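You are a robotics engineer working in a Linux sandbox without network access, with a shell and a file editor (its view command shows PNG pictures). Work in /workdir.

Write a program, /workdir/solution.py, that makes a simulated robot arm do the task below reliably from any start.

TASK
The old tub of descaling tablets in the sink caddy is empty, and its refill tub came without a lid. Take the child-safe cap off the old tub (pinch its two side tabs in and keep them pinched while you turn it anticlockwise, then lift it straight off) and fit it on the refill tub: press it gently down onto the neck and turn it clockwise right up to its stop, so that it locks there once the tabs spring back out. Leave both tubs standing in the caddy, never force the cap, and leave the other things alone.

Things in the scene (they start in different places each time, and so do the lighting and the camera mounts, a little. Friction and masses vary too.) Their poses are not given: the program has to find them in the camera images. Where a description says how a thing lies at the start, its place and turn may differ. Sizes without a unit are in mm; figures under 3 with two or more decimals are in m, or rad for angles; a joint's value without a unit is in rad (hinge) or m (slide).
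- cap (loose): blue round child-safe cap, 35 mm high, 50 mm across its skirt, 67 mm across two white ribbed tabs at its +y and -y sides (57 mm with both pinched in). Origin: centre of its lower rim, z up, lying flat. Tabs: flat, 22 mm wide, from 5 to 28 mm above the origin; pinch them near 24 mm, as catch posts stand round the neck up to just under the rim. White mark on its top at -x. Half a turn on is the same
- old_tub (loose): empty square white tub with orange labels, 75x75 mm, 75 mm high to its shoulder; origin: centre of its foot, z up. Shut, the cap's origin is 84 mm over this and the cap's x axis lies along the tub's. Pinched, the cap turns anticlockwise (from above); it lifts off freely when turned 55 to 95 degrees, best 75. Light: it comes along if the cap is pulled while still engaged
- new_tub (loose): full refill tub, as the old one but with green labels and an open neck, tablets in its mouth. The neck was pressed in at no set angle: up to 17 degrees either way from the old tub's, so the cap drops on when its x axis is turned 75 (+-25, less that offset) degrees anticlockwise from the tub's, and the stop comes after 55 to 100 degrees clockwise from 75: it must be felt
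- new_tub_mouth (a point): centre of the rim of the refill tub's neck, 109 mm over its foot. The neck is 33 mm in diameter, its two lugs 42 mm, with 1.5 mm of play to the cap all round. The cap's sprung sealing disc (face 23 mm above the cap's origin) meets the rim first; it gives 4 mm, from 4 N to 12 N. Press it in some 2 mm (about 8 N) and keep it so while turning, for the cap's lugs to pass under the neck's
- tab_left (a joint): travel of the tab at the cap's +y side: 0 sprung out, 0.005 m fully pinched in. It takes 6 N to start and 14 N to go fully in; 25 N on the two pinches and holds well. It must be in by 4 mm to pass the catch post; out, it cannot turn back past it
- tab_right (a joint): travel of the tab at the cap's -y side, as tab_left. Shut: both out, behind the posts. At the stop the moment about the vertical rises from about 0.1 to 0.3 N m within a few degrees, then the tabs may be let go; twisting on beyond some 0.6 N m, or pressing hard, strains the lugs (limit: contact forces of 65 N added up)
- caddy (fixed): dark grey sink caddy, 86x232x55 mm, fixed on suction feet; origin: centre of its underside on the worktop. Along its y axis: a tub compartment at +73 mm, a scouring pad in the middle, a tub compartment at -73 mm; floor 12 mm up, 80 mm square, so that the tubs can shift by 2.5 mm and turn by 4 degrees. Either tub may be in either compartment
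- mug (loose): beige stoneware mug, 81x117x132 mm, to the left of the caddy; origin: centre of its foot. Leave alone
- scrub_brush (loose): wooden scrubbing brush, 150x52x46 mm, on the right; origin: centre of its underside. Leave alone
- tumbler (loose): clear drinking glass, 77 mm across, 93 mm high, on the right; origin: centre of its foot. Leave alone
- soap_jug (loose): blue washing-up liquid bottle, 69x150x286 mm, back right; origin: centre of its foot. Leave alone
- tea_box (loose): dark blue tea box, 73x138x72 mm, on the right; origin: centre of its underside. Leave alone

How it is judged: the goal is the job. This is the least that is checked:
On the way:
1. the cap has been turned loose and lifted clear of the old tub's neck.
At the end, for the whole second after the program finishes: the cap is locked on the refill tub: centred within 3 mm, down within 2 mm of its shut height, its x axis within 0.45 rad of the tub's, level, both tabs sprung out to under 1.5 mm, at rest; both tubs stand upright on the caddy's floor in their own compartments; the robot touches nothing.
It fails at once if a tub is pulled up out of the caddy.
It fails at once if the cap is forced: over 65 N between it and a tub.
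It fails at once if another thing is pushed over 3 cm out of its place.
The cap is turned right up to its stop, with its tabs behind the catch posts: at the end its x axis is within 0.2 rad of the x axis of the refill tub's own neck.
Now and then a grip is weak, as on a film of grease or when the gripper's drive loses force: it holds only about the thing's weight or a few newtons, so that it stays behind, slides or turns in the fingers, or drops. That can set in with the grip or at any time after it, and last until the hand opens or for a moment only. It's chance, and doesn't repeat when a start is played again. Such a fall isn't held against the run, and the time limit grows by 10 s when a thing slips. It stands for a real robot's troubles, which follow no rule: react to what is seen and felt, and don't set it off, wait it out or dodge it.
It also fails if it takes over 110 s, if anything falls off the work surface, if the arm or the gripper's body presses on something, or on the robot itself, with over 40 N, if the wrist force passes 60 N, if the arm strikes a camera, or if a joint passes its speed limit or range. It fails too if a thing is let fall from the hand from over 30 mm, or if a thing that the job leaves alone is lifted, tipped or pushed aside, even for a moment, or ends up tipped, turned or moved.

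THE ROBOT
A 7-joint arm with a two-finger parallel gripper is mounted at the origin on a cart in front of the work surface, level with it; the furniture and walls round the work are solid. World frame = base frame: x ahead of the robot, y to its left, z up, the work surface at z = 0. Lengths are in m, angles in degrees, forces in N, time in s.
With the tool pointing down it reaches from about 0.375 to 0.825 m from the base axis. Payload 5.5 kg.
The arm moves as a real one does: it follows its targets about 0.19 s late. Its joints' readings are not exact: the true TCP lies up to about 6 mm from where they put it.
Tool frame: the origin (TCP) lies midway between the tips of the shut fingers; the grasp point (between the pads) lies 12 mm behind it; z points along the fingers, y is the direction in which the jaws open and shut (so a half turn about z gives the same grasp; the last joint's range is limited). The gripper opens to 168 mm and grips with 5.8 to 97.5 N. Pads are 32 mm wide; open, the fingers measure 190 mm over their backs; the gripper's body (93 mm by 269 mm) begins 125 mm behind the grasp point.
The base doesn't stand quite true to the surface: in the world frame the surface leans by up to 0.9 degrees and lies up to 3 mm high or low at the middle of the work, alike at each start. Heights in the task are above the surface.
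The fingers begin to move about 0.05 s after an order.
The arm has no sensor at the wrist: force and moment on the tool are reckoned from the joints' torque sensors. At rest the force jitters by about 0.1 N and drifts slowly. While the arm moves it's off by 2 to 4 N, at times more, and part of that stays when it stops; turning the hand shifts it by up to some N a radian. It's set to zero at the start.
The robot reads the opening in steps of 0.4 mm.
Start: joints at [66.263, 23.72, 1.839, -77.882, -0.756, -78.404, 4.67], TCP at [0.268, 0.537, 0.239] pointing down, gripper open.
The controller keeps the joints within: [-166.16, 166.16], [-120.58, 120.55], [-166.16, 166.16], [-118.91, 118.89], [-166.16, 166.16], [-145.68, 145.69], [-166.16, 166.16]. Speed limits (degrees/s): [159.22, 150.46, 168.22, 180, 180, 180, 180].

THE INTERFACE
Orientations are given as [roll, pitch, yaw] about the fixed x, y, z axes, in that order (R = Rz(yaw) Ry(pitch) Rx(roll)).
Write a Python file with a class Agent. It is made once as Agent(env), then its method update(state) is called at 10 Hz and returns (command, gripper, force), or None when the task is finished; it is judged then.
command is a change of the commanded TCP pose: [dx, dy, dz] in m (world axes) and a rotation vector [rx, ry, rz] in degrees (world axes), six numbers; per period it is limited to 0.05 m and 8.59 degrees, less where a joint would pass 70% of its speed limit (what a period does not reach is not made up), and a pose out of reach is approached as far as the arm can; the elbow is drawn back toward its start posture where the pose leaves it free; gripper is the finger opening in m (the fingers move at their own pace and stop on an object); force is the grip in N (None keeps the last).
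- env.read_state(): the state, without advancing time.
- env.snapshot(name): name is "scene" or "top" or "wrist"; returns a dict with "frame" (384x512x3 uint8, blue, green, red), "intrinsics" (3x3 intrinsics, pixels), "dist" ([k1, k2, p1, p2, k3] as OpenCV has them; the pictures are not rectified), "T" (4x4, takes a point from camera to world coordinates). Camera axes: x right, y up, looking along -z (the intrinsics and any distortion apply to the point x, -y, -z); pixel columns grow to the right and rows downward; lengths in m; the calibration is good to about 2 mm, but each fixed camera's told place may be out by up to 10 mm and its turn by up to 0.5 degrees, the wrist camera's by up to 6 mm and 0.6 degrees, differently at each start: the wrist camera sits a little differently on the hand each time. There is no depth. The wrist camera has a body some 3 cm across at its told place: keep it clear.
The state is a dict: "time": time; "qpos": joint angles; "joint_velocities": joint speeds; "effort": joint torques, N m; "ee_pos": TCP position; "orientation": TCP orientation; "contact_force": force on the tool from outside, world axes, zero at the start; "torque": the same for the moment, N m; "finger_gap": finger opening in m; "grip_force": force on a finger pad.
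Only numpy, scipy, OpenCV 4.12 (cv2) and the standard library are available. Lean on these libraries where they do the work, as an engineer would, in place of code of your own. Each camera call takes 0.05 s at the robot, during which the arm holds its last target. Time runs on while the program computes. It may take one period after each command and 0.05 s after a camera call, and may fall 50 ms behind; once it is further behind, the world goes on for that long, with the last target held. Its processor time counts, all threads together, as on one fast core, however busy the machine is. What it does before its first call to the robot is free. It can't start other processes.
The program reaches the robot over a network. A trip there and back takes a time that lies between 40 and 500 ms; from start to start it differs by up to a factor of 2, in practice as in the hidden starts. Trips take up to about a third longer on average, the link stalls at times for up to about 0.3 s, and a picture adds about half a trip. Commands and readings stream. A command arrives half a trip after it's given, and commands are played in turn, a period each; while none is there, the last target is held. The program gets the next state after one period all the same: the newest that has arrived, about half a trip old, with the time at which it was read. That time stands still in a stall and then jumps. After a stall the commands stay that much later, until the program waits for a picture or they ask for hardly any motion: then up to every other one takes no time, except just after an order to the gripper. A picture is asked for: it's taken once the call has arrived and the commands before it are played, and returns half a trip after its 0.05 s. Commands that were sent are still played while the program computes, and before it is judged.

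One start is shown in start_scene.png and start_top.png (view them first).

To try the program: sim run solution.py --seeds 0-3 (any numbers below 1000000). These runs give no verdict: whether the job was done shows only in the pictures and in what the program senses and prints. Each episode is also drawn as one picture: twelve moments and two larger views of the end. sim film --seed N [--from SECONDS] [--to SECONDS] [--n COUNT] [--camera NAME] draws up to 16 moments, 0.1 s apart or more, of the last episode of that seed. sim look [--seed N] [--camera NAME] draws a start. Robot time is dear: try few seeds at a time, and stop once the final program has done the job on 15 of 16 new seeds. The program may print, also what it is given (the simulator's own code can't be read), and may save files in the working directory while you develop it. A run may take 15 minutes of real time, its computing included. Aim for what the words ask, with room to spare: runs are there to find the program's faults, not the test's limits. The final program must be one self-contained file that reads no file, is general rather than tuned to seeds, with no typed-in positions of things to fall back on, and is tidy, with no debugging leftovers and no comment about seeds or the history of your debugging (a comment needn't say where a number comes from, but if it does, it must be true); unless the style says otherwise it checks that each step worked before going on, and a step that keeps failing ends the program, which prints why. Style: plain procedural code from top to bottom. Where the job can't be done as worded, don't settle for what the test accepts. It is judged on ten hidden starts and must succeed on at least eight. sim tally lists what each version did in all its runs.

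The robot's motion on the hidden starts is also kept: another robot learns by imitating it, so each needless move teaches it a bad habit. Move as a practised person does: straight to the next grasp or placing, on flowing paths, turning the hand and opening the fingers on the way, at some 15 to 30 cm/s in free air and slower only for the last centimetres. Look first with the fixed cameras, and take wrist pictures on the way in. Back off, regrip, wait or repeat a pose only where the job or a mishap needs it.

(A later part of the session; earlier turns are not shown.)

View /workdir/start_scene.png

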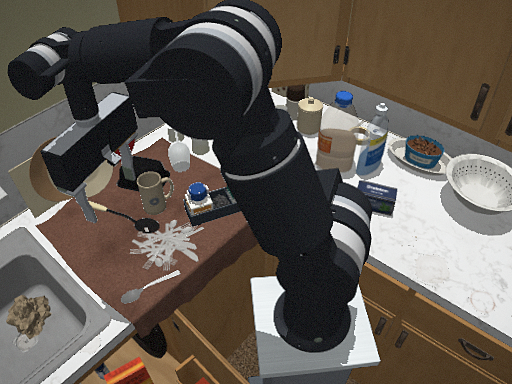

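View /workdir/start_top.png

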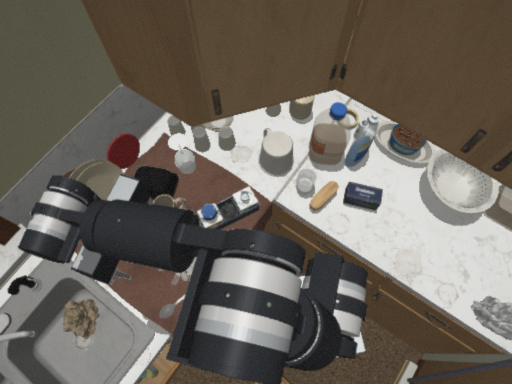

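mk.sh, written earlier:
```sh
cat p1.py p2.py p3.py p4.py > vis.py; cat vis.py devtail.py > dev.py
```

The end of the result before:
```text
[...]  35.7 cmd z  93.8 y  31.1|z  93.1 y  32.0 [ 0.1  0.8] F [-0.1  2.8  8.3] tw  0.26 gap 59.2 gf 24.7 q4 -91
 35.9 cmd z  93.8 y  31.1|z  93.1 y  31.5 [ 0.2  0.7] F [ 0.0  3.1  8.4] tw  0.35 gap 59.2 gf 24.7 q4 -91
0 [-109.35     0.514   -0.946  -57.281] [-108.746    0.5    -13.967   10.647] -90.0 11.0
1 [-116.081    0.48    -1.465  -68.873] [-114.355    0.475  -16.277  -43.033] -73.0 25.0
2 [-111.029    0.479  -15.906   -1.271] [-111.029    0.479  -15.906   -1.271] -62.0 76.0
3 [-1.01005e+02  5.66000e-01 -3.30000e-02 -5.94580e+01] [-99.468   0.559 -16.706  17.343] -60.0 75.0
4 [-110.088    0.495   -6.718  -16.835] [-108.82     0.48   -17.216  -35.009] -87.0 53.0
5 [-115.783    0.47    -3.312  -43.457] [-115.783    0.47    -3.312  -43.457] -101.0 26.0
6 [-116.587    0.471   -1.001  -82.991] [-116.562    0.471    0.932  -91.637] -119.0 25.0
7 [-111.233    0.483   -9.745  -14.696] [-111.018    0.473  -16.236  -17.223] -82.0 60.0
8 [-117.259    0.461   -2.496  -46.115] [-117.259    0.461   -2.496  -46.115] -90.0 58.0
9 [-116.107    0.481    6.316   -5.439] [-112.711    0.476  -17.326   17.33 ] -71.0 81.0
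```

```bash
cd /workdir && ls && cat mk.sh && cat p1.py p2.py
```

```bash
cd /workdir && cat p3.py devtail.py plan.py
```

```bash
cd /workdir && cat p4.py; cat show.py tr.py; sim tally
```

```text
a.png
a0.png
b.png
cal.py
cal2.py
data
dev.py
devtail.py
ex.py
j1.py
j2.py
j3.py
kin.py
lib.py
load.py
looks
m.png
m1.png
m2.png
mA.png
mE.png
m_scene.png
m_top.png
mk.sh
p1.py
p2.py
p3.py
p4.py
pics
plan.py
probe.py
probe_0.pkl
runs
show.py
start_scene.png
start_top.png
t.py
tr.py
vis.py
cat p1.py p2.py p3.py p4.py > vis.py; cat vis.py devtail.py > dev.py
"""Move the child-safe cap from the old tub to the refill tub.

The job is the generator do_job() near the end of the file; it yields one command per period.
Poses are 4x4 matrices, lengths are in m and angles in degrees.
"""
from itertools import product, takewhile
from types import SimpleNamespace

import cv2
import numpy as np
from scipy.optimize import least_squares
from scipy.spatial.transform import Rotation

cv2.setNumThreads(1)

MM = 0.001
PERIOD = 0.1


class Mishap(Exception):
    """A step went wrong, and the cap is lying somewhere: let go, look, and go on from there."""


class Failure(Exception):
    """The job cannot go on."""


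# ---------------------------------------------------------------- poses

def pose(place=(0, 0, 0), turn=(0, 0, 0)):
    """Pose from a place and a rotation vector."""
    matrix = np.eye(4)
    matrix[:3, :3] = cv2.Rodrigues(np.radians(np.asarray(turn, float)))[0]
    matrix[:3, 3] = place
    return matrix


def upright(spot):
    """Pose of a level thing from its spot: x, y, z, yaw."""
    return pose(spot[:3], (0, 0, spot[3]))


def euler_pose(place, angles):
    return pose(place, Rotation.from_euler("xyz", angles, degrees=True).as_rotvec(degrees=True))


def yaw_of(matrix):
    return np.degrees(np.arctan2(matrix[1, 0], matrix[0, 0]))


def tilt_of(matrix):
    return np.degrees(np.arccos(min(matrix[2, 2], 1)))


def turn_between(start, end):
    """Rotation vector, in world axes, that takes one pose's orientation to another's."""
    return Rotation.from_matrix(end[:3, :3] @ start[:3, :3].T).as_rotvec(degrees=True)


def transform(matrix, points):
    return points @ matrix[:3, :3].T + matrix[:3, 3]


def heading(angle):
    return np.array([np.cos(np.radians(angle)), np.sin(np.radians(angle)), 0.0])


def nearest_half_turn(angle, reference):
    return reference + (angle - reference + 90) % 180 - 90


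def spun(points, angles):
    """The points turned about z by each of the angles."""
    return points @ Rotation.from_euler("z", angles[:, None], degrees=True).as_matrix().transpose(0, 2, 1)


def peak_angle(angles, score, level):
    """Middle of the part of a score's highest peak that stands over a level."""
    weights = np.maximum(score - level, 0) * (np.cos(np.radians(angles - angles[score.argmax()])) > 0.95)
    return np.degrees(np.angle(weights @ np.exp(1j * np.radians(angles))))


def box(xs, ys, zs):
    return np.array(list(product(xs, ys, zs))) * MM


def ring(radius, height, angles):
    angles = np.radians(angles)
    return np.c_[radius * np.cos(angles), radius * np.sin(angles), np.full(len(angles), height)] * MM


# ---------------------------------------------------------------- the things and the hand

TUB_PITCH = 146 * MM      # between the two compartments
FLOOR = 12 * MM           # of the caddy, over the worktop
SHUT = 84 * MM            # cap's origin over the tub's foot
MOUTH = 109 * MM          # neck's rim over the tub's foot
CAP_MIDDLE = FLOOR + SHUT + 28 * MM  # height of the middle of what is seen of the shut cap

# Outlines as the wrist camera sees them.
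CAP_ANGLES = np.arange(0, 360, 7.5)
CAP_SHAPE = np.r_[ring(27.2, 35, CAP_ANGLES), ring(24.8, 0, CAP_ANGLES)]
CAP_AWAY_FROM_TABS = np.concatenate([np.abs(np.cos(np.radians(CAP_ANGLES))) > least for least in (0.3, 0.55)])
TUB_SHAPE = np.concatenate([ring(6, z, np.arange(0, 360, 30)) + corner
                            for z in (68.8, 71.3) for corner in box((-31.4, 31.4), (-31.4, 31.4), (0,))])
TOLD_MOUNT = euler_pose((0.06875, 0.0046, -0.2379), (168.737, -0.025, 90.08))  # wrist camera on the hand


def pad_shape(gap, side):
    half = gap / 2 / MM
    return box((-14.7, 14.7), (side * half, side * (half + 3)), (-1, -45))


def finger_shape(gap, side):
    half = gap / 2 / MM
    return np.r_[box((-17, 17), (side * (half - 1), side * (half + 13)), (1, -45)),
                 box((-19, 19), (side * (half + 10), side * (half + 45)), (-130,))]


# ---------------------------------------------------------------- seeing

def project(picture, camera, points):
    local = (points - camera[:3, 3]) @ camera[:3, :3]
    flat = local[..., :2] / local[..., 2:] * (-1, 1)
    flat = flat * (1 + picture["dist"][0] * (flat ** 2).sum(-1, keepdims=True))
    return flat * np.diag(picture["intrinsics"])[:2] + picture["intrinsics"][:2, 2]


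def point_at_height(picture, camera, pixel, height):
    x, y = cv2.undistortPoints(np.array([[pixel]], float), picture["intrinsics"], np.array(picture["dist"]))[0, 0]
    ray = camera[:3, :3] @ (x, -y, -1)
    return camera[:3, 3] + ray * (height - camera[2, 3]) / ray[2]


def sample(image, pixels):
    pixels = pixels.astype(np.float32)
    return cv2.remap(image, pixels[..., 0], pixels[..., 1], cv2.INTER_LINEAR)


def add_channels(picture):
    """One channel for each kind of thing, in which it is brighter than what surrounds it."""
    blue, green, red = cv2.split(picture["frame"].astype(np.float32))
    picture["pad"] = np.clip(green - (blue + red) / 2, 0, 12)
    picture["cap"] = blue - red
    picture["green"] = green - red
    picture["white"] = np.minimum(blue, red)
    picture["tub"] = np.minimum(picture["white"], 130)
    picture["is_blue"] = ((blue - red > 22) & (blue > 1.3 * green) & (blue > 1.5 * red)).astype(np.uint8)
    return picture


def blue_blobs(picture, camera, height):
    """Places of the blue patches that could be the cap, were its middle at this height."""
    count, _, stats, centres = cv2.connectedComponentsWithStats(picture["is_blue"])
    places = []
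    for area, centre in zip(stats[1:count, cv2.CC_STAT_AREA], centres[1:count]):
        if area >= 20:
            place = point_at_height(picture, camera, centre, height)
            radius = 27 * MM * picture["intrinsics"][0, 0] / -((place - camera[:3, 3]) @ camera[:3, 2])
            if 0.25 < area / (np.pi * radius ** 2) < 2.2 and 0.3 < np.hypot(*place[:2]) < 0.85:
                places.append(place)
    return places


def find_refill_bearing(picture, camera, cap_place):
    """How well a caddy fits the picture with the shut cap at this place, and the bearing to the refill tub.

    Going from the cap there must come the dark grey middle compartment and then the white
    shoulder of the refill tub, with the caddy's dark wall on at least one side of it.
    """
    bearings = np.arange(0, 360, 2.0)

    def levels(channel, points):
        world = spun(points, bearings) + (cap_place[0], cap_place[1], 0)
        return sample(picture[channel], project(picture, camera, world))

    middle = box((62, 73, 84), (-34, -17, 0, 17, 34), (60,))
    shoulder = box((119, 132, 146, 160, 173), (-27, -14, 0, 14, 27), (87,))
    darker_side = np.minimum(*(levels("white", box((125, 146, 167), (y,), (87,))).mean(1) for y in (-46, 46)))
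    score = (np.minimum(levels("white", shoulder), 170).mean(1) - np.maximum(levels("white", middle), 50).mean(1)
             - 2 * np.abs(levels("cap", middle)).mean(1) - 0.6 * np.maximum(darker_side - 80, 0))
    return score.max(), peak_angle(bearings, score, score.max() - 10)


def find_caddy(picture, camera):
    """Rough place of the shut cap and bearing from it to the refill tub, or None."""
    found = [(*find_refill_bearing(picture, camera, place), place) for place in blue_blobs(picture, camera, CAP_MIDDLE)]
    score, bearing, place = max(found, key=lambda entry: entry[0], default=(0, None, None))
    return (place, bearing) if score > 50 else None


def find_caddy_by_label(picture, camera):
    """As find_caddy, for a slanting view that may hide the refill tub: the cap is the blue over an orange label."""
    blue, green, red = cv2.split(picture["frame"].astype(np.float32))
    orange = ((red > 1.15 * green) & (green > 1.5 * blue) & (red > 2.2 * blue) & (red > 70)).astype(np.float32)
    for place in blue_blobs(picture, camera, CAP_MIDDLE):
        labels = np.stack([ring(40, z, CAP_ANGLES) for z in range(58, 82, 4)]) + (place[0], place[1], 0)
        shoulder = ring(33, 87, CAP_ANGLES)[None] + (place[0], place[1], 0)
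        if (sample(orange, project(picture, camera, labels)).mean() > 0.04
                and (sample(picture["white"], project(picture, camera, shoulder)) > 110).mean() > 0.35):
            return place, find_refill_bearing(picture, camera, place)[1]
    return None


def outline(pixels):
    """Points round the convex outline of projected corners: as weights of the corners, and outward normals."""
    first = cv2.convexHull(pixels.astype(np.float32), returnPoints=False)[:, 0]
    second = np.roll(first, -1)
    sides = pixels[second] - pixels[first]
    lengths = np.hypot(*sides.T)
    ends = np.cumsum(lengths)
    along = np.arange(0.5, ends[-1], 2.0)
    side = np.searchsorted(ends, along)
    back = ((ends[side] - along) / lengths[side])[:, None]
    corners = np.eye(len(pixels))
    weights = back * corners[first[side]] + (1 - back) * corners[second[side]]
    return weights, sides[side, ::-1] * (1, -1) / lengths[side, None]


def best_shift(channel, points, normals, reach):
    """Shift in pixels that lays an outline best on the edges of a channel."""
    shifts = np.mgrid[-reach:reach + 1, -reach:reach + 1].reshape(2, -1).T
    moved = points + shifts[:, None]
    drop = sample(channel, moved - 1.5 * normals) - sample(channel, moved + 1.5 * normals)
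    return shifts[np.maximum(drop, 0).sum(1).argmax()]


def find_edges(channel, points, normals, reach, contrast):
    """Steepest outward fall of a channel near each point, and whether there is one."""
    offsets = np.arange(-reach - 1, reach + 1.1, 0.25)
    profile = sample(channel, points[:, None] + normals[:, None] * offsets[:, None])
    drop, offsets = profile[:, :-8] - profile[:, 8:], offsets[4:-4]
    peak, height = drop.argmax(1), drop.max(1)
    weights = np.maximum(drop - 0.6 * height[:, None], 0) * (np.abs(offsets - offsets[peak, None]) < 1.3)
    offset = weights @ offsets / (weights.sum(1) + 1e-9)
    return points + normals * offset[:, None], (height > contrast) & (peak > 0) & (peak < len(offsets) - 1)


def fit_outlines(channel, contrast, corners_of, start, spread, hidden=None, usable=None, search=8):
    """Fit parameters, known to `spread` about `start`, so that convex shapes lie on a channel's edges.

    corners_of(parameters) lists each shape's projected corners. Returns the parameters and the number
    of outline points that agree with them.
    """
    start, spread = np.asarray(start, float), np.asarray(spread, float)
    scaled = np.zeros(len(start))
    flattened = np.clip(channel, 0, 4 * contrast)  # takes out the edges of shadows on the thing itself
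    for reach, tolerance in ((4, 1.0), (2.5, 0.6), (2, 0.5)):
        matches = []
        for pixels in corners_of(start + scaled * spread):
            weights, normals = outline(pixels)
            keep = np.ones(len(weights), bool) if usable is None else weights @ usable > 0.99
            if hidden is not None:
                keep &= sample(hidden, (weights @ pixels)[None])[0] == 0
            if keep.sum() < 10:
                return start, 0
            weights, normals = weights[keep], normals[keep]
            points = weights @ pixels
            points += best_shift(flattened, points, normals, search)
            edges, found = find_edges(channel, points, normals, reach, contrast)
            matches.append((weights[found], normals[found], edges[found]))
        search = 0

        def misfit(scaled):
            gaps = [((weights @ pixels - edges) * normals).sum(1) / tolerance
                    for pixels, (weights, normals, edges) in zip(corners_of(start + scaled * spread), matches)]
            return np.concatenate(gaps + [scaled])

        result = least_squares(misfit, scaled, loss="soft_l1", ftol=1e-4, max_nfev=12)
        scaled = result.x
    return start + scaled * spread, int((np.abs(result.fun[:-len(start)]) < 1.5).sum())


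def fit_mount(picture, gap):
    """Where the wrist camera really sits on the hand, from the pads of the open fingers; None if unclear."""
    def mount_of(error):
        return TOLD_MOUNT @ pose(error[:3], error[3:])

    def corners_of(error):
        mount = mount_of(error)
        return [project(picture, mount, pad_shape(gap, side)) for side in (-1, 1)]

    error, agreeing = fit_outlines(picture["pad"], 4, corners_of, np.zeros(6), [3 * MM] * 3 + [0.2] * 3, search=14)
    return mount_of(error) if agreeing > 70 else None


def hide(picture, points):
    """Mark the part of the picture behind a convex thing as hidden."""
    pixels = project(picture, picture["camera"], points)
    cv2.fillConvexPoly(picture["hidden"], cv2.convexHull(np.clip(pixels, -2000, 2000).astype(np.int32)), 1)


def place_camera(picture, mount, gap):
    """Add the hand's and the camera's pose to a wrist picture, and what the hand hides."""
    picture["hand"] = picture["T"] @ np.linalg.inv(TOLD_MOUNT)
    picture["camera"] = picture["hand"] @ mount
    picture["hidden"] = np.zeros(picture["frame"].shape[:2], np.float32)
    picture["hidden"][int(project(picture, mount, np.array([0.031, 0, -0.156]))[1]):] = 1  # the gripper's body
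    for side in (-1, 1):
        hide(picture, transform(picture["hand"], box((-24, 24), (side * (gap / 2 / MM + 30), side * 135), (-122, -140))))
        hide(picture, transform(picture["hand"], finger_shape(gap, side)))


def fit_tub(picture, guess, spread, search=8):
    """Spot of a tub's foot from the outline of its shoulder, and the number of agreeing points."""
    def corners_of(spot):
        return [project(picture, picture["camera"], transform(upright(spot), TUB_SHAPE))]

    return fit_outlines(picture["tub"], 30, corners_of, guess, spread, picture["hidden"], search=search)


def fit_cap(picture, guess, spread, search=8):
    """Pose of the cap from its outline and marks, and the number of agreeing points. `spread`: x, y, z and tilt."""
    def pose_of(change):
        return guess @ pose(change[:3], (*change[3:], 0))

    def corners_of(change):
        return [project(picture, picture["camera"], transform(pose_of(change), CAP_SHAPE))]

    change, agreeing = fit_outlines(picture["cap"], 12, corners_of, np.zeros(5), (*spread, spread[-1]),
                                    picture["hidden"], CAP_AWAY_FROM_TABS, search)
    cap = pose_of(change)
    return cap @ pose(turn=(0, 0, turn_by_marks(picture, cap))), agreeing


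def turn_by_marks(picture, cap):
    """How far the white marks on the cap's top are turned from where its pose has them (-90 to 90)."""
    stroke = np.linspace(0, 1, 5)[:, None]
    chevrons = [(0, 21.5 * y, 35) + stroke * (4.5 * x, 4 * y, 0) for x in (-1, 1) for y in (-1, 1)]
    marks = np.concatenate(chevrons + [(-20.5, 0, 35) + stroke * (-5, 0, 0)]) * MM
    turns = np.arange(0, 360, 1.0)
    pixels = project(picture, picture["camera"], transform(cap, spun(marks, turns)))
    blueness = sample(picture["cap"] / (np.abs(picture["cap"]) + 2 * picture["white"] + 10), pixels)
    seen = sample(picture["hidden"], pixels) == 0
    score = ((np.median(blueness) - blueness) * seen).sum(1)
    return nearest_half_turn(peak_angle(turns, score, 0.75 * score.max()), 0)


def neck_turn(picture, tub):
    """How far the refill tub's neck is turned from the tub, by the green mark at its foot; None if unseen."""
    turns = np.r_[-24:24.1:0.5, 156:204.1:0.5]
    points = np.stack([ring(radius, 76, turns) for radius in np.linspace(27.5, 32.5, 6)], axis=1)
    pixels = project(picture, picture["camera"], transform(upright(tub), points))
    greenness = (sample(picture["green"], pixels) * (sample(picture["hidden"], pixels) == 0)).mean(1)
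    if greenness.max() - np.median(greenness) < 15:
        return None
    return nearest_half_turn(peak_angle(turns, greenness, (greenness.max() + np.median(greenness)) / 2), 0)
```

```text


# ---------------------------------------------------------------- choosing grips

# A wall cabinet overhangs the work, lower than the top of the gripper's body. It is fixed furniture,
# measured by touch and camera: for each part, its face's distance along the normal and its lower edge.
CABINET_NORMAL, CABINET_ALONG = heading(10.66), heading(100.66)
CARCASS, DOOR, HANDLE = (0.686, 0.305), (0.666, 0.351), (0.642, 0.400)
HANDLE_SPAN, DOOR_END = (0.088, 0.116), 0.165   # along the face

SHOULDER, WRIST = np.array([0, 0, 0.335]), np.array([0, 0, -0.444])  # of the arm: in the world, in the hand
LEAST_STRETCH = 0.452                                                # between the two, the elbow folded up
HAND_POINTS = np.concatenate([box((-33, -11, 11, 33), (-134.5, 134.5), np.linspace(-261, -140, 25)),  # body
                              box((-33, 33), np.linspace(-120, 120, 17), (-261,)),
                              box((54, 86), (-12, 20), (-254, -222)),                                 # camera
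                              ring(55, -444, np.arange(0, 360, 30))])                                 # wrist

OPEN_GAP, SHUT_GAP = 90 * MM, 40 * MM
GRIP_FORCE = 25
PAST_POSTS = 19           # turns from the stop: the tabs have passed the catch posts,
UNDER_LUGS = 36           # the neck's lugs still hold the cap down,
DROPS_ON = 68             # the pinched cap goes on freely,
LIFTS_OFF = 75            # and comes off best
RAMP_ALLOWANCE = 13       # more turn for putting it on with the tabs out, clear of the ramps up to the posts
CARRY = MOUTH - SHUT + 7 * MM  # over the shut height


def room_for(hands):
    """Room left at hand poses: the lesser of the distance to the cabinet and what the elbow can still fold."""
    turns, places = hands[..., :3, :3], hands[..., :3, 3]
    depth, along, height = ((axis @ turns) @ HAND_POINTS.T + (places @ axis)[..., None]
                            for axis in (CABINET_NORMAL, CABINET_ALONG, np.array([0, 0, 1.0])))
    carcass, door, handle = (np.maximum(face - depth, edge - height) for face, edge in (CARCASS, DOOR, HANDLE))
    door = np.maximum(door, along - DOOR_END)
    handle = np.maximum(handle, np.maximum(HANDLE_SPAN[0] - along, along - HANDLE_SPAN[1]))
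    stretch = np.linalg.norm(places + turns @ WRIST - SHOULDER, axis=-1)
    return np.minimum(np.minimum(np.minimum(carcass, door), handle).min(-1), stretch - LEAST_STRETCH)


def make_grip(jaws=0, lean=0, pitch=0):
    """A way to hold the cap: the hand's pose in the cap's frame and the finger gap to expect.

    jaws: turn of the jaws from the tabs; at 0 they pinch the tabs, else they hold the skirt.
    pitch: tilt of the hand about the line of the jaws, away from the camera's side.
    lean: tilt toward the cap's +y side. One pad then bears on its tab's upper edge, and the
    other's tip low on its tab, so that the two are still opposite each other.
    """
    sin, cos = np.sin(np.radians(lean)), np.cos(np.radians(lean))
    low_tip = np.interp(lean, (0, 12, 20), (12, 8, 4.5)) + 0.1 * pitch * (lean > 0)
    low_contact = max(low_tip, 5)
    fingers, across = np.array([0, -sin, -cos]), np.array([0, -cos, sin])
    place = -fingers * (28.5 * sin + low_tip * cos) + across * sin * (28 + low_contact) / 2
    pivot = pose((0, 0, -8 * MM))
    hand = (pose(turn=(0, 0, jaws)) @ pose(place * MM, (180 - lean, 0, 0))
            @ pivot @ pose(turn=(0, pitch, 0)) @ np.linalg.inv(pivot))
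    gap = 53.4 if jaws else 56.6 * cos + (28 - low_contact) * sin
    return SimpleNamespace(hand=hand, gap=gap * MM, pinches=jaws == 0, name=(jaws, lean, pitch),
                           awkwardness=(lean / 10) ** 2 + (pitch / 15) ** 2 + lean * pitch / 30)


GRIPS = ([make_grip(lean=lean) for lean in (0, 3, 6, 9, 12, 14, 16, 18, 20)]
         + [make_grip(pitch=pitch) for pitch in (8, 15, 21, 27)]
         + [make_grip(lean=lean, pitch=pitch) for lean, pitch in product((8, 12, 15), (10, 16))]
         + [make_grip(jaws, pitch=pitch) for jaws, pitch in product((-66, -78, -90, -102, -114),
                                                                    (0, 5, 9, 13, 17, 21, 26))])


def on_neck(tub, turn, rise=0.0):
    """Spot of the cap on a tub's neck, turned from the neck's x axis and raised from the shut height."""
    return tub + (0, 0, SHUT + rise, turn)


def seat_on(tub, cap):
    """Turn of the cap from a tub's stop if it is down on that tub's neck, else None."""
    offset = cap[:3, 3] - on_neck(tub, 0)[:3]
    turn = nearest_half_turn(yaw_of(cap) - tub[3], 45)
    if np.hypot(*offset[:2]) > 7 * MM or offset[2] > 6.5 * MM or tilt_of(cap) > 10 or not -30 < turn < 110:
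        return None
    return turn


def drop_on_turn(scene, pinched):
    """Turn from the refill tub's neck at which the cap is put on."""
    if not scene.neck_seen:
        return LIFTS_OFF
    return DROPS_ON if pinched else DROPS_ON + RAMP_ALLOWANCE


def legs_to_go(scene, pinched):
    """What is left to do with the cap. The grip may change between legs, where the cap stays put by itself.

    skirt_cost tells how much rather the tabs should be pinched on a leg.
    """
    legs = []

    def add_turn(action, tub, start, end, skirt_cost):
        poses = [upright(on_neck(tub, turn)) for turn in np.linspace(start, end, 5)]
        legs.append(SimpleNamespace(action=action, poses=poses, turn=end, skirt_cost=skirt_cost))
        return end

    turn = seat_on(scene.new, scene.cap)
    if turn is None:
        turn = seat_on(scene.old, scene.cap)
        if turn is not None and turn < PAST_POSTS - 5:
            turn = add_turn("open", scene.old, turn, PAST_POSTS, np.inf)
        if turn is not None and not LIFTS_OFF - 8 < turn < LIFTS_OFF + 17:
            add_turn("open", scene.old, turn, LIFTS_OFF, 30)
        start = legs[-1].poses[-1] if legs else scene.cap
        turn = drop_on_turn(scene, pinched)
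        lifted = np.r_[start[:2, 3], on_neck(scene.old, 0, CARRY)[2], yaw_of(start)]
        spots = [*np.linspace(lifted, on_neck(scene.new, turn, CARRY), 5), on_neck(scene.new, turn)]
        legs.append(SimpleNamespace(action="carry", poses=[start, *map(upright, spots)], skirt_cost=2))
    for end, skirt_cost in ((UNDER_LUGS, 1), (PAST_POSTS, 3)):
        if turn > end + 6:
            turn = add_turn("close", scene.new, turn, end, skirt_cost)
    add_turn("close", scene.new, turn, -6 if scene.neck_seen else -23, 30)
    return legs


def plan_legs(scene):
    """The legs to go, each with a grip: pinching the tabs, with few regrips, little tilt and room to spare."""
    legs = legs_to_go(scene, pinched=True)
    hands, pinches = np.array([grip.hand for grip in GRIPS]), np.array([grip.pinches for grip in GRIPS])
    regrip_cost = 12 * (1 - np.eye(len(GRIPS)))
    total, chosen = np.zeros(len(GRIPS)), [[] for _ in GRIPS]
    for leg, skirt_leg in zip(legs, legs_to_go(scene, pinched=False)):
        poses = np.where(pinches[:, None, None, None], leg.poses, skirt_leg.poses)
        leg.room = room_for(poses @ hands[:, None]).min(1)
        cost = 70 * np.exp(np.minimum(-leg.room / (3 * MM), 20))
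        cost += [grip.awkwardness / 4 + (0 if grip.pinches else leg.skirt_cost) for grip in GRIPS]
        before = (total + regrip_cost).argmin(1)
        total = (total + regrip_cost).min(1) + cost
        chosen = [chosen[last] + [index] for index, last in enumerate(before)]
    for leg, index in zip(legs, chosen[total.argmin()]):
        leg.grip, leg.room = GRIPS[index], leg.room[index]
    return legs


import pickle, os, time as _time
np.set_printoptions(precision=1,suppress=True,linewidth=200)
_Agent=Agent
class _Env:
    def __init__(s,env): s.env=env; s.pics=[]
    def read_state(s): return s.env.read_state()
    def snapshot(s,n):
        p=s.env.snapshot(n);st=s.env.read_state();q=dict(p);q.update(tag='%s %.1f'%(n,st['time']),gap=st['finger_gap'],name=n);s.pics.append(q);return p
class Agent(_Agent):
    def __init__(s,env):
        s.e=_Env(env);s.log=[];s.n=0
        while os.path.exists('runs/%d.pkl'%s.n):s.n+=1
        s.f=open('runs/%d.pkl'%s.n,'wb');s.k=0;print('log',s.n);super().__init__(s.e)
    def update(s,st):
        c=super().update(st);a=s.arm
        pickle.dump((s.e.pics[s.k:],(st,getattr(a,'spot',np.zeros(4)).copy(),getattr(a,'hand_in_cap',np.eye(4)),a.target,a.gap)),s.f);s.f.flush();s.k=len(s.e.pics)
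        return c
from vis import *
import pickle,time
D=[d for d in pickle.load(open('data/dist.pkl','rb')) if d[-1]>-90]+[(8,0,(.52,.24),(.40,.32),-35),(24,1,(.59,.16),(.535,.295),-68),(31,1,(.57,.245),(.465,.345),-43)]
for s,cf,far,near,th in D:
    old=np.array(far if cf else near)+(-.004,.008);sc=rough_scene(old,th+180*cf);sc.neck_seen=True;sc.new[3]+=(s%3-1)*12
    t=time.process_time();L=plan_legs(sc);t=time.process_time()-t
    print(s,int(cf),round(th),' '.join('%s%s:%d'%(l.action[:2],l.grip.name,l.room*1e3) for l in L).replace(', ',','),round(t*1e3))
```

```text


# ---------------------------------------------------------------- moving

def hand_now(arm):
    return euler_pose(arm.state["ee_pos"], arm.state["orientation"])


def cap_now(arm):
    """Pose of the held cap by the arm's newest reading."""
    return hand_now(arm) @ np.linalg.inv(arm.hand_in_cap)


def push(arm):
    return arm.state["contact_force"][2]


def twist(arm):
    """Moment on the hand about its own axis, which runs through the cap; anticlockwise from above."""
    return -arm.state["torque"] @ hand_now(arm)[:3, 2]


def step(arm, hand):
    """One period: send the hand's next target."""
    change = np.r_[hand[:3, 3] - arm.target[:3, 3], turn_between(arm.target, hand)]
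    arm.target = hand
    yield change, arm.gap, GRIP_FORCE


def step_cap(arm, spot):
    arm.spot = np.asarray(spot, float)
    yield from step(arm, upright(arm.spot) @ arm.hand_in_cap)


def wait(arm, seconds, until=lambda: False):
    """Hold still for a time or until a condition holds; returns whether it does."""
    for _ in range(round(seconds / PERIOD)):
        if until():
            break
        yield from step(arm, arm.target)
    return until()


def ease(share):
    return (1 - np.cos(np.pi * np.clip(share, 0, 1))) / 2


def eased_shares(seconds):
    count = max(2, int(np.ceil(seconds / PERIOD)))
    return ease(np.arange(1, count + 1) / count)


def glide(arm, goal, via=None, speed=0.2):
    """Move the empty hand on a curve drawn toward `via`, leaning from the cabinet on the way if it must."""
    start, end = arm.target[:3, 3], goal[:3, 3]
    via = (start + end) / 2 if via is None else via
    turn = turn_between(arm.target, goal)
    length = (np.linalg.norm(via - start) + np.linalg.norm(end - via) + np.linalg.norm(end - start)) / 2
    shares = eased_shares(max(length / speed, np.linalg.norm(turn) / 55) + 0.3)

    def path_leaning(lean):
        path = np.array([pose(turn=-CABINET_ALONG * lean * np.sin(np.pi * u)) @ pose(turn=turn * u) @ arm.target
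                         for u in shares])
        path[:, :3, 3] = [(1 - u) ** 2 * start + 2 * u * (1 - u) * via + u ** 2 * end for u in shares]
        return path

    enough = min(room_for(np.array([arm.target, goal])).min() - MM, 12 * MM)
    for hand in max(map(path_leaning, (0, 2, 4, 6, 9, 12, -3, -6)), key=lambda path: min(room_for(path).min(), enough)):
        yield from step(arm, hand)


def grip_changed(arm):
    return abs(arm.state["finger_gap"] - arm.held_gap) > 1.3 * MM or arm.state["grip_force"] < 0.5 * GRIP_FORCE


def check_grip(arm):
    if grip_changed(arm):
        raise Mishap("the grip on the cap gave way")


def check_not_dropped(arm):
    if arm.state["finger_gap"] < 47 * MM:
        raise Mishap("the cap slipped out of the fingers")


# ---------------------------------------------------------------- looking

def wrist_picture(arm, calibrate=False):
    """A wrist picture once the hand has come to rest; with open fingers it can show the camera's mount anew."""
    yield from wait(arm, 0.2)
    picture = add_channels(arm.env.snapshot("wrist"))
    arm.state = arm.env.read_state()
    if calibrate:
        mount = fit_mount(picture, arm.state["finger_gap"])
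        if mount is None:
            raise Mishap("the finger pads were not made out in the wrist picture")
        arm.mount = mount
    place_camera(picture, arm.mount, arm.state["finger_gap"])
    return picture


def viewpoint(hand):
    """A hand pose a little over and behind another, from which the camera sees what is under that one."""
    choices = np.array([pose((0, 0, 58 * MM) - CABINET_NORMAL * away) @ hand @ pose((-back, 0, 0))
                        for away in np.arange(0, 0.13, 0.01) for back in (40 * MM, 20 * MM, 0)])
    return choices[np.minimum(room_for(choices), 14 * MM).argmax()]


def rough_scene(place, bearing):
    """The things' spots from the cap's place and the bearing to the refill tub.

    The yaw of the refill tub's spot is that of its neck, if neck_seen, else that of its body.
    """
    old = np.array([place[0], place[1], FLOOR - 2 * MM, nearest_half_turn(bearing + 90, 40)])
    return SimpleNamespace(cap=upright(on_neck(old, 0)), old=old, new=old + (*TUB_PITCH * heading(bearing), 0),
                           new_body_yaw=old[3], neck_seen=False)


def note_refill(scene, tub, neck=None):
    """Note the refill tub's spot and, if given, its neck's turn from its body."""
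    scene.neck_seen |= neck is not None
    neck = scene.new[3] - scene.new_body_yaw if neck is None else neck
    scene.new, scene.new_body_yaw = tub + (0, 0, 0, neck), tub[3]


def refit_refill(picture, scene, cap):
    """Measure the refill tub again from what the cap over it leaves in view."""
    hide(picture, transform(cap, CAP_SHAPE * (1.05, 1.05, 1)))
    hide(picture, transform(cap, box((-12, 12), (-34.5, 34.5), (0, 29))))
    tub, agreeing = fit_tub(picture, np.r_[scene.new[:3], scene.new_body_yaw], (3 * MM, 3 * MM, 0.3 * MM, 2), search=4)
    print("refit", agreeing, (tub - np.r_[scene.new[:3], scene.new_body_yaw]) * (1e3, 1e3, 1e3, 1))
    if agreeing >= 15:
        note_refill(scene, tub)


def find_things(arm):
    """Find the caddy with a fixed camera, then measure the cap and the refill tub on the way in."""
    picture = add_channels(arm.env.snapshot("top"))
    found = find_caddy(picture, picture["T"])
    if found is None:
        picture = add_channels(arm.env.snapshot("scene"))
        found = find_caddy_by_label(picture, picture["T"])
    if found is None:
        raise Failure("the fixed cameras do not show the cap")

    arm.gap = OPEN_GAP
    for attempt in range(3):
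        scene = rough_scene(*found)
        grip = plan_legs(scene)[0].grip
        view = viewpoint(pose((0, 0, 0.02 * attempt)) @ scene.cap @ grip.hand)
        via = 0.35 * arm.target[:3, 3] + 0.65 * view[:3, 3]
        via[2] = max(arm.target[2, 3], view[2, 3])
        yield from glide(arm, view, via)
        try:
            picture = yield from wrist_picture(arm, calibrate=True)
        except Mishap as mishap:
            print(mishap)
            continue
        found = find_caddy(picture, picture["camera"]) or found
        scene = rough_scene(*found)
        cap, cap_points = fit_cap(picture, scene.cap, (0.01, 0.01, 0.003, 0.01))
        tub, tub_points = fit_tub(picture, scene.new, (0.01, 0.01, 0.003, 5))
        pitch = np.linalg.norm(tub[:2] - cap[:2, 3])
        if cap_points > 25 and tub_points > 50 and abs(pitch - TUB_PITCH) < 9 * MM and abs(yaw_of(cap) - tub[3]) < 15:
            scene.cap, scene.old = cap, np.r_[cap[:3, 3] - (0, 0, SHUT), yaw_of(cap)]
            note_refill(scene, tub, neck_turn(picture, tub))
            print('found', scene.old * (1e3, 1e3, 1e3, 1), scene.new * (1e3, 1e3, 1e3, 1), tub[3], cap_points, tub_points)
            return scene
        print("the cap and the refill tub were not made out in the wrist picture")
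    raise Failure("the wrist camera does not show the cap and the refill tub clearly")


def look_again(arm, scene):
    """Back off with open fingers and find the cap again."""
    arm.gap = OPEN_GAP
    yield from wait(arm, 0.2)
    yield from glide(arm, viewpoint(arm.target), transform(arm.target, np.array([0, 0, -35 * MM])), speed=0.15)
    picture = yield from wrist_picture(arm)
    last = upright(arm.spot)
    fits = []
    for place in blue_blobs(picture, picture["camera"], CAP_MIDDLE):
        guess = upright((place[0], place[1], scene.new[2] + SHUT, yaw_of(last)))
        cap = fit_cap(picture, guess, (0.01, 0.01, 0.01, 0.01))[0]
        fits.append(fit_cap(picture, cap, (0.005, 0.005, 0.005, 1), search=2))
    cap, agreeing = max(fits, key=lambda fit: fit[1], default=(None, 0))
    if agreeing < 25:
        raise Failure("the cap is not to be seen")
    scene.cap = cap
    if seat_on(scene.new, cap) is not None:
        refit_refill(picture, scene, cap)


# ---------------------------------------------------------------- the steps

def take_hold(arm, cap, grip, from_above):
    """Bring the open fingers round the cap, from above or from another grip on it, and close them."""
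    goal = cap @ grip.hand
    if from_above:
        yield from glide(arm, goal, transform(goal, np.array([0, 0, -35 * MM])), speed=0.12)
    else:
        yield from glide(arm, goal, (arm.target[:3, 3] + goal[:3, 3]) / 2 + (0, 0, 8 * MM))
    arm.spot, arm.hand_in_cap = np.r_[cap[:3, 3], yaw_of(cap)], grip.hand
    yield from wait(arm, 0.3)

    arm.gap = SHUT_GAP
    yield from wait(arm, 1.5, lambda: arm.state["finger_gap"] < OPEN_GAP - 5 * MM)
    arm.free_push = arm.recent[-2]["contact_force"][2]
    if not (yield from wait(arm, 1.0, lambda: min(state["grip_force"] for state in arm.recent[-2:]) > 0.75 * GRIP_FORCE)):
        raise Mishap("the fingers closed without a firm grip")
    arm.held_gap = arm.state["finger_gap"]
    print("gap", round(arm.held_gap * 1e3, 1), round(grip.gap * 1e3, 1))
    if abs(arm.held_gap - grip.gap) > (1.6 if grip.pinches else 4) * MM:
        raise Mishap(f"the fingers stopped {arm.held_gap / MM:.1f} mm apart, not {grip.gap / MM:.1f} mm")


def let_go_to_regrip(arm, scene):
    """Ease the fingers off the cap, and see how it has settled."""
    for extra in (3, 6, 9, 12):
        arm.gap = arm.held_gap + extra * MM
        yield from wait(arm, PERIOD)
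    arm.gap = OPEN_GAP
    yield from wait(arm, 0.2)
    picture = yield from wrist_picture(arm)
    cap, agreeing = fit_cap(picture, upright(arm.spot), (2 * MM, 2 * MM, 2 * MM, 0.01), search=4)
    print("released", yaw_of(cap) - arm.spot[3], (cap[:3, 3] - arm.spot[:3]) * 1e3, agreeing)
    if agreeing < 20:
        raise Mishap("the cap is not where it was let go")
    scene.cap = cap
    if seat_on(scene.new, cap) is not None:
        refit_refill(picture, scene, cap)


def turn_a_step(arm, yaw, least_push):
    """One period of turning, with the height trimmed to keep the push on the cap gentle."""
    pressing = push(arm) - arm.free_push
    trim = 0.12 * MM if pressing > 13 else -0.07 * MM if pressing < least_push else 0
    yield from step_cap(arm, (*arm.spot[:2], arm.spot[2] + trim, yaw))
    check_grip(arm)


def turn_cap(arm, yaw, rate, least_push=-np.inf):
    """Turn the held cap about its axis, as long as the grip holds and the cap goes along easily."""
    start, slack = arm.spot[3], twist(arm)
    for share in eased_shares(abs(yaw - start) / rate + 0.2):
        yield from turn_a_step(arm, start + share * (yaw - start), least_push)
        if abs(twist(arm) - slack) > 1.2:
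            raise Mishap("the cap does not turn easily")


def open_cap(arm, yaw, grip):
    """Turn the cap anticlockwise on the old tub, and make sure that it has come along."""
    yield from turn_cap(arm, yaw, 42)
    yield from wait(arm, 1.5, lambda: yaw_of(cap_now(arm)) > yaw - 13 or grip_changed(arm))
    check_grip(arm)
    if not grip.pinches:  # the round skirt can turn in the fingers without the gap changing
        picture = yield from wrist_picture(arm)
        cap = fit_cap(picture, picture["hand"] @ np.linalg.inv(arm.hand_in_cap), (2 * MM, 2 * MM, 2 * MM, 1), search=3)[0]
        if abs(yaw_of(cap) - yaw) > 10:
            raise Mishap("the cap turned in the fingers")


def carry_cap(arm, goal):
    """Lift the cap straight up and, as it comes clear, take it across."""
    start = arm.spot
    rise = np.array([0, 0, max(goal[2] - start[2], CARRY if goal[2] - start[2] > 0.02 else 0), 0])
    across = goal - start - rise
    rise_time = 0.6 + rise[2] / 0.08
    across_time = 0.5 + max(np.linalg.norm(across[:3]) / 0.18, abs(across[3]) / 50)
    for time in np.arange(PERIOD, rise_time + across_time - 0.1, PERIOD):
        yield from step_cap(arm, start + rise * ease(time / rise_time) + across * ease((time - rise_time + 0.2) / across_time))
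        check_not_dropped(arm)


def line_up(arm, scene):
    """See the held cap and the refill tub in one picture, so that the errors of arm and camera cancel."""
    picture = yield from wrist_picture(arm)
    check_not_dropped(arm)
    expected = picture["hand"] @ np.linalg.inv(arm.hand_in_cap)
    cap, agreeing = fit_cap(picture, expected, (2 * MM, 2 * MM, 2 * MM, 1.5), search=5)
    if agreeing < 15:
        raise Failure("the cap was not made out in the fingers")
    shift = np.linalg.inv(expected) @ cap
    arm.hand_in_cap = np.linalg.inv(upright((*shift[:3, 3], yaw_of(shift)))) @ arm.hand_in_cap
    held = arm.target @ np.linalg.inv(arm.hand_in_cap)
    arm.spot = np.r_[held[:3, 3], yaw_of(held)]
    print("lineup", agreeing, shift[:3, 3] * 1e3, turn_between(np.eye(4), shift))
    refit_refill(picture, scene, cap)


def lower_cap(arm, tub, turn):
    """Lower the cap over a neck until the sealing disc is pressed in; returns False if it catches on the way.

    The arm is stiff and its readings come late, so the target is never led more than a few mm below the last reading.
    """
    start, entry = arm.spot, on_neck(tub, turn, MOUTH - SHUT + 3 * MM)
    for share in eased_shares(0.4 + abs(entry[3] - start[3]) / 40):
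        yield from step_cap(arm, start + share * (entry - start))
    shut = tub[2] + SHUT
    pushes = []
    while arm.spot[2] > shut - 6 * MM:
        check_not_dropped(arm)
        height = cap_now(arm)[2, 3]
        pushes.append(push(arm))
        if height > shut + 6 * MM:
            arm.free_push = np.median(pushes[-15:])
        elif pushes[-1] - arm.free_push > 3:
            print("contact", (height - shut) * 1e3)
            yield from step_cap(arm, (*arm.spot[:2], height - 2 * MM, arm.spot[3]))
            return True
        if height < entry[2] and pushes[-1] - arm.free_push > 12:
            return False
        lead = np.clip(height - shut - 1.5 * MM, 2.5 * MM, 4.5 * MM)
        yield from step_cap(arm, arm.spot - (0, 0, np.clip(arm.spot[2] - height + lead, 0.1 * MM, 0.7 * MM), 0))
    raise Mishap("the sealing disc was not felt")


def put_cap_on(arm, scene, grip):
    """Take the loose cap to the refill tub and set it down on the neck."""
    turn = drop_on_turn(scene, grip.pinches)
    for _ in range(3):
        yield from carry_cap(arm, on_neck(scene.new, turn, CARRY))
        yield from line_up(arm, scene)
        if (yield from lower_cap(arm, scene.new, turn)):
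            return
        print("the cap caught on the neck")
    raise Failure("the cap keeps catching on the refill tub's neck")


def press_cap(arm):
    """Make sure that the sealing disc is pressed in, so that the cap's lugs will pass under the neck's."""
    for _ in range(4):
        pressed = yield from wait(arm, 0.9, lambda: push(arm) - arm.free_push > 5.3 or grip_changed(arm))
        check_grip(arm)
        if pressed:
            return
        yield from step_cap(arm, arm.spot - (0, 0, MM, 0))
    raise Mishap("the cap cannot be pressed down")


def feel_for_stop(arm, scene, grip):
    """Creep on clockwise until the moment rises and stays up."""
    doubt = 0.5 if scene.neck_seen else 18
    earliest = scene.new[3] + doubt - (0 if grip.pinches else 3)  # the ramps turn the tub along by its play
    twists = []
    while yaw_of(cap_now(arm)) > scene.new[3] - doubt - 11:
        beyond = earliest - yaw_of(cap_now(arm))
        twists = twists[-11:] + [twist(arm)] if beyond > -4 else [twist(arm)]
        slack = min(twists)
        if twists[-1] - slack > (0.15 if beyond > 0 else 0.35):
            yield from wait(arm, 0.6)
            check_grip(arm)
            print("stop", round(-beyond, 1), round(arm.spot[3] - scene.new[3], 1), round(twists[-1] - slack, 2), round(twist(arm) - slack, 2))
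            if twist(arm) - slack > 0.18:
                return
        rate = 4 if arm.spot[3] > earliest - 1.5 else 2.3
        yield from turn_a_step(arm, arm.spot[3] - rate * PERIOD, 3)
    raise Mishap("the stop was not felt")


def close_cap(arm, scene, turn, grip):
    """Keep the cap pressed down and turn it clockwise: to a turn from the stop or, if that is negative, to the stop."""
    if arm.spot[3] - scene.new[3] > UNDER_LUGS + 6:
        yield from press_cap(arm)
    near_stop = 4 if scene.neck_seen else 22
    yield from turn_cap(arm, min(scene.new[3] + max(turn, near_stop), arm.spot[3]), 34, least_push=3)
    if turn < 0:
        yield from feel_for_stop(arm, scene, grip)


def tabs_stuck(arm, eased_gap):
    """Whether the tabs failed to follow the fingers while these were lately eased to a gap."""
    forces = [state["grip_force"] for state in arm.recent if abs(state["finger_gap"] - eased_gap) < 0.8 * MM]
    print("tabs", np.array(forces))
    return len(forces) > 1 and max(forces) < 2.5


def move_cap(arm, scene):
    """Take the cap from wherever it is to the refill tub's stop, changing grip only where the cabinet forces it."""
    for grips_taken in range(5):
        legs = plan_legs(scene)
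        print("plan", " ".join("%s%s:%d" % (leg.action, leg.grip.name, leg.room * 1e3) for leg in legs).replace(", ", ","))
        if min(leg.room for leg in legs) < 0:
            raise Failure("the wall cabinet leaves the hand no room to turn the cap")
        grip = legs[0].grip
        in_this_grip = list(takewhile(lambda leg: leg.grip is grip, legs))
        last_of = {leg.action: leg for leg in in_this_grip}

        yield from take_hold(arm, scene.cap, grip, from_above=grips_taken == 0)
        if "open" in last_of:
            yield from open_cap(arm, scene.old[3] + last_of["open"].turn, grip)
        if "carry" in last_of:
            yield from put_cap_on(arm, scene, grip)
        if "close" in last_of:
            yield from close_cap(arm, scene, last_of["close"].turn, grip)
        if len(in_this_grip) == len(legs):
            return
        yield from let_go_to_regrip(arm, scene)
    raise Mishap("the cap does not stay where it is turned to")


def do_job(arm):
    try:
        scene = yield from find_things(arm)
        for _ in range(5):
            try:
                yield from move_cap(arm, scene)
            except Mishap as mishap:
                print(f"{arm.state['time']:.1f} s: {mishap}")
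                yield from look_again(arm, scene)
                continue
            arm.gap = eased_gap = arm.held_gap + 8 * MM  # tabs that are free spring out after the fingers
            yield from wait(arm, 0.4)
            yield from look_again(arm, scene)
            turn = seat_on(scene.new, scene.cap)
            print("end", turn, (scene.cap[:3, 3] - on_neck(scene.new, 0)[:3]) * 1e3)
            if turn is not None and abs(turn) < (6 if scene.neck_seen else 24) and not tabs_stuck(arm, eased_gap):
                print("done: the cap is locked on the refill tub")
                return
            print("the cap is not yet locked")
        raise Failure("the cap was not locked on in five tries")
    except Failure as failure:
        print(f"stopped: {failure}")


class Agent:
    def __init__(self, env):
        state = env.read_state()
        self.arm = SimpleNamespace(env=env, state=state, recent=[state], gap=state["finger_gap"], mount=TOLD_MOUNT,
                                   target=euler_pose(state["ee_pos"], state["orientation"]))
        self.job = do_job(self.arm)

    def update(self, state):
        self.arm.state = state
        self.arm.recent = self.arm.recent[-30:] + [state]
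        return next(self.job, None)
from vis import *
from kin import plot
import pickle,sys
np.set_printoptions(precision=2,suppress=True,linewidth=200)
from load import load
P,L=load(sys.argv[1])
S=[l[0] for l in L];t=np.array([s['time'] for s in S]);g=lambda k:np.array([s[k] for s in S])
H=[euler_pose(s['ee_pos'],s['orientation']) for s in S];R=np.array(H)[:,:3,:3]
F=np.einsum('nji,nj->ni',R,g('contact_force'));T=np.einsum('nji,nj->ni',R,g('torque'))
k0=np.argmax(g('grip_force')>1)
r=least_squares(lambda r:(np.cross(r,np.diff(F[:k0],axis=0))-np.diff(T[:k0],axis=0)).ravel(),np.zeros(3)).x;print('lever',r)
C=np.array([h@np.linalg.inv(l[2]) for h,l in zip(H,L)]);sp=np.array([l[1] for l in L]);k=slice(k0-8,None)
sp[~sp.any(1)]=sp[sp.any(1)][0]
res=T-np.cross(r,F);d=np.array([0,0,.285])
plot([('yaw',t[k],[[yaw_of(c) for c in C[k]],sp[k,3]]),('z',t[k],[np.minimum(C[k,2,3]*1e3,105),np.minimum(sp[k,2]*1e3,105)]),('xy-cmd',t[k],np.clip((C[k,:2,3]-sp[k,:2]).T*1e3,-2,2)),('F',t[k],g('contact_force')[k].T),('Tz raw, comp',t[k],[-T[k,2],-res[k,2]]),('Txy at tcp',t[k],(T-np.cross(d,F))[k,:2].T),('res xy',t[k],res[k,:2].T),('gap',t[k],np.minimum(g('finger_gap')[k]*1e3,70)),('gf',t[k],g('grip_force')[k])],'a.png',H=150)
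im=[]
for p in P[1:]:
    a=cv2.resize(p['frame'][90:280,100:400],None,fx=2,fy=2,interpolation=cv2.INTER_CUBIC);cv2.putText(a,p['tag'],(5,20),0,.7,(0,255,255),2);im.append(a)
im+=[im[0]*0]*(-len(im)%3)
cv2.imwrite('m.png',np.vstack([np.hstack(im[k:k+3]) for k in range(0,len(im),3)]))
from vis import *
from load import load
import sys
np.set_printoptions(precision=1,suppress=True,floatmode='fixed',sign=' ',linewidth=200)
P,L=load(sys.argv[1]);t0,t1=map(float,sys.argv[2:4])
for st,sp,G,tg,gap in L:
    if t0<=st['time']<=t1:
        H=euler_pose(st['ee_pos'],st['orientation']);c=H@np.linalg.inv(G)
        print('%5.1f cmd z%6.1f y%6.1f|z%6.1f y%6.1f'%(st['time'],sp[2]*1e3,sp[3],c[2,3]*1e3,yaw_of(c)),(c[:2,3]-sp[:2])*1e3,'F',st['contact_force'],'tw %5.2f gap %.1f gf %.1f q4 %.0f'%(-st['torque']@H[:3,2],st['finger_gap']*1e3,st['grip_force'],st['qpos'][3]))
versions 1-3: 3 runs
version 4, probe.py: 1 runs, on seeds 0; peak wrist force 2 N, highest fall 0 mm, largest shift of a thing to be left alone 2 mm
version 5, probe.py: 1 runs, on seeds 0; peak wrist force 1 N, highest fall 0 mm, largest shift of a thing to be left alone 2 mm
version 6, probe.py: 1 runs, on seeds 23; peak wrist force 42 N, highest fall 0 mm, largest shift of a thing to be left alone 0 mm
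version 7, probe.py: 1 runs, on seeds 23; peak wrist force 19 N, highest fall 0 mm, largest shift of a thing to be left alone 0 mm
version 8, probe.py: 1 runs, on seeds 23; peak wrist force 22 N, highest fall 0 mm, largest shift of a thing to be left alone 0 mm
version 9, probe.py: 1 runs, on seeds 4; peak wrist force 2 N, highest fall 0 mm, largest shift of a thing to be left alone 0 mm
version 10, probe.py: 1 runs, on seeds 26; peak wrist force 13 N, highest fall 0 mm, largest shift of a thing to be left alone 0 mm
version 11, probe.py: 1 runs, on seeds 4; peak wrist force 14 N, highest fall 0 mm, largest shift of a thing to be left alone 0 mm
version 12, probe.py: 1 runs, on seeds 26; peak wrist force 32 N, highest fall 0 mm, largest shift of a thing to be left alone 0 mm
version 13, dev.py: 3 runs, on seeds 0,17,26; peak wrist force 29 N, highest fall 0 mm, largest shift of a thing to be left alone 2 mm
version 14, probe.py: 1 runs, on seeds 10; peak wrist force 21 N, highest fall 1 mm, largest shift of a thing to be left alone 2 mm
version 15, dev.py: 6 runs, on seeds 1-3,14,22,27; peak wrist force 35 N, highest fall 2 mm, largest shift of a thing to be left alone 2 mm
The program as it stands hasn't run.
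```

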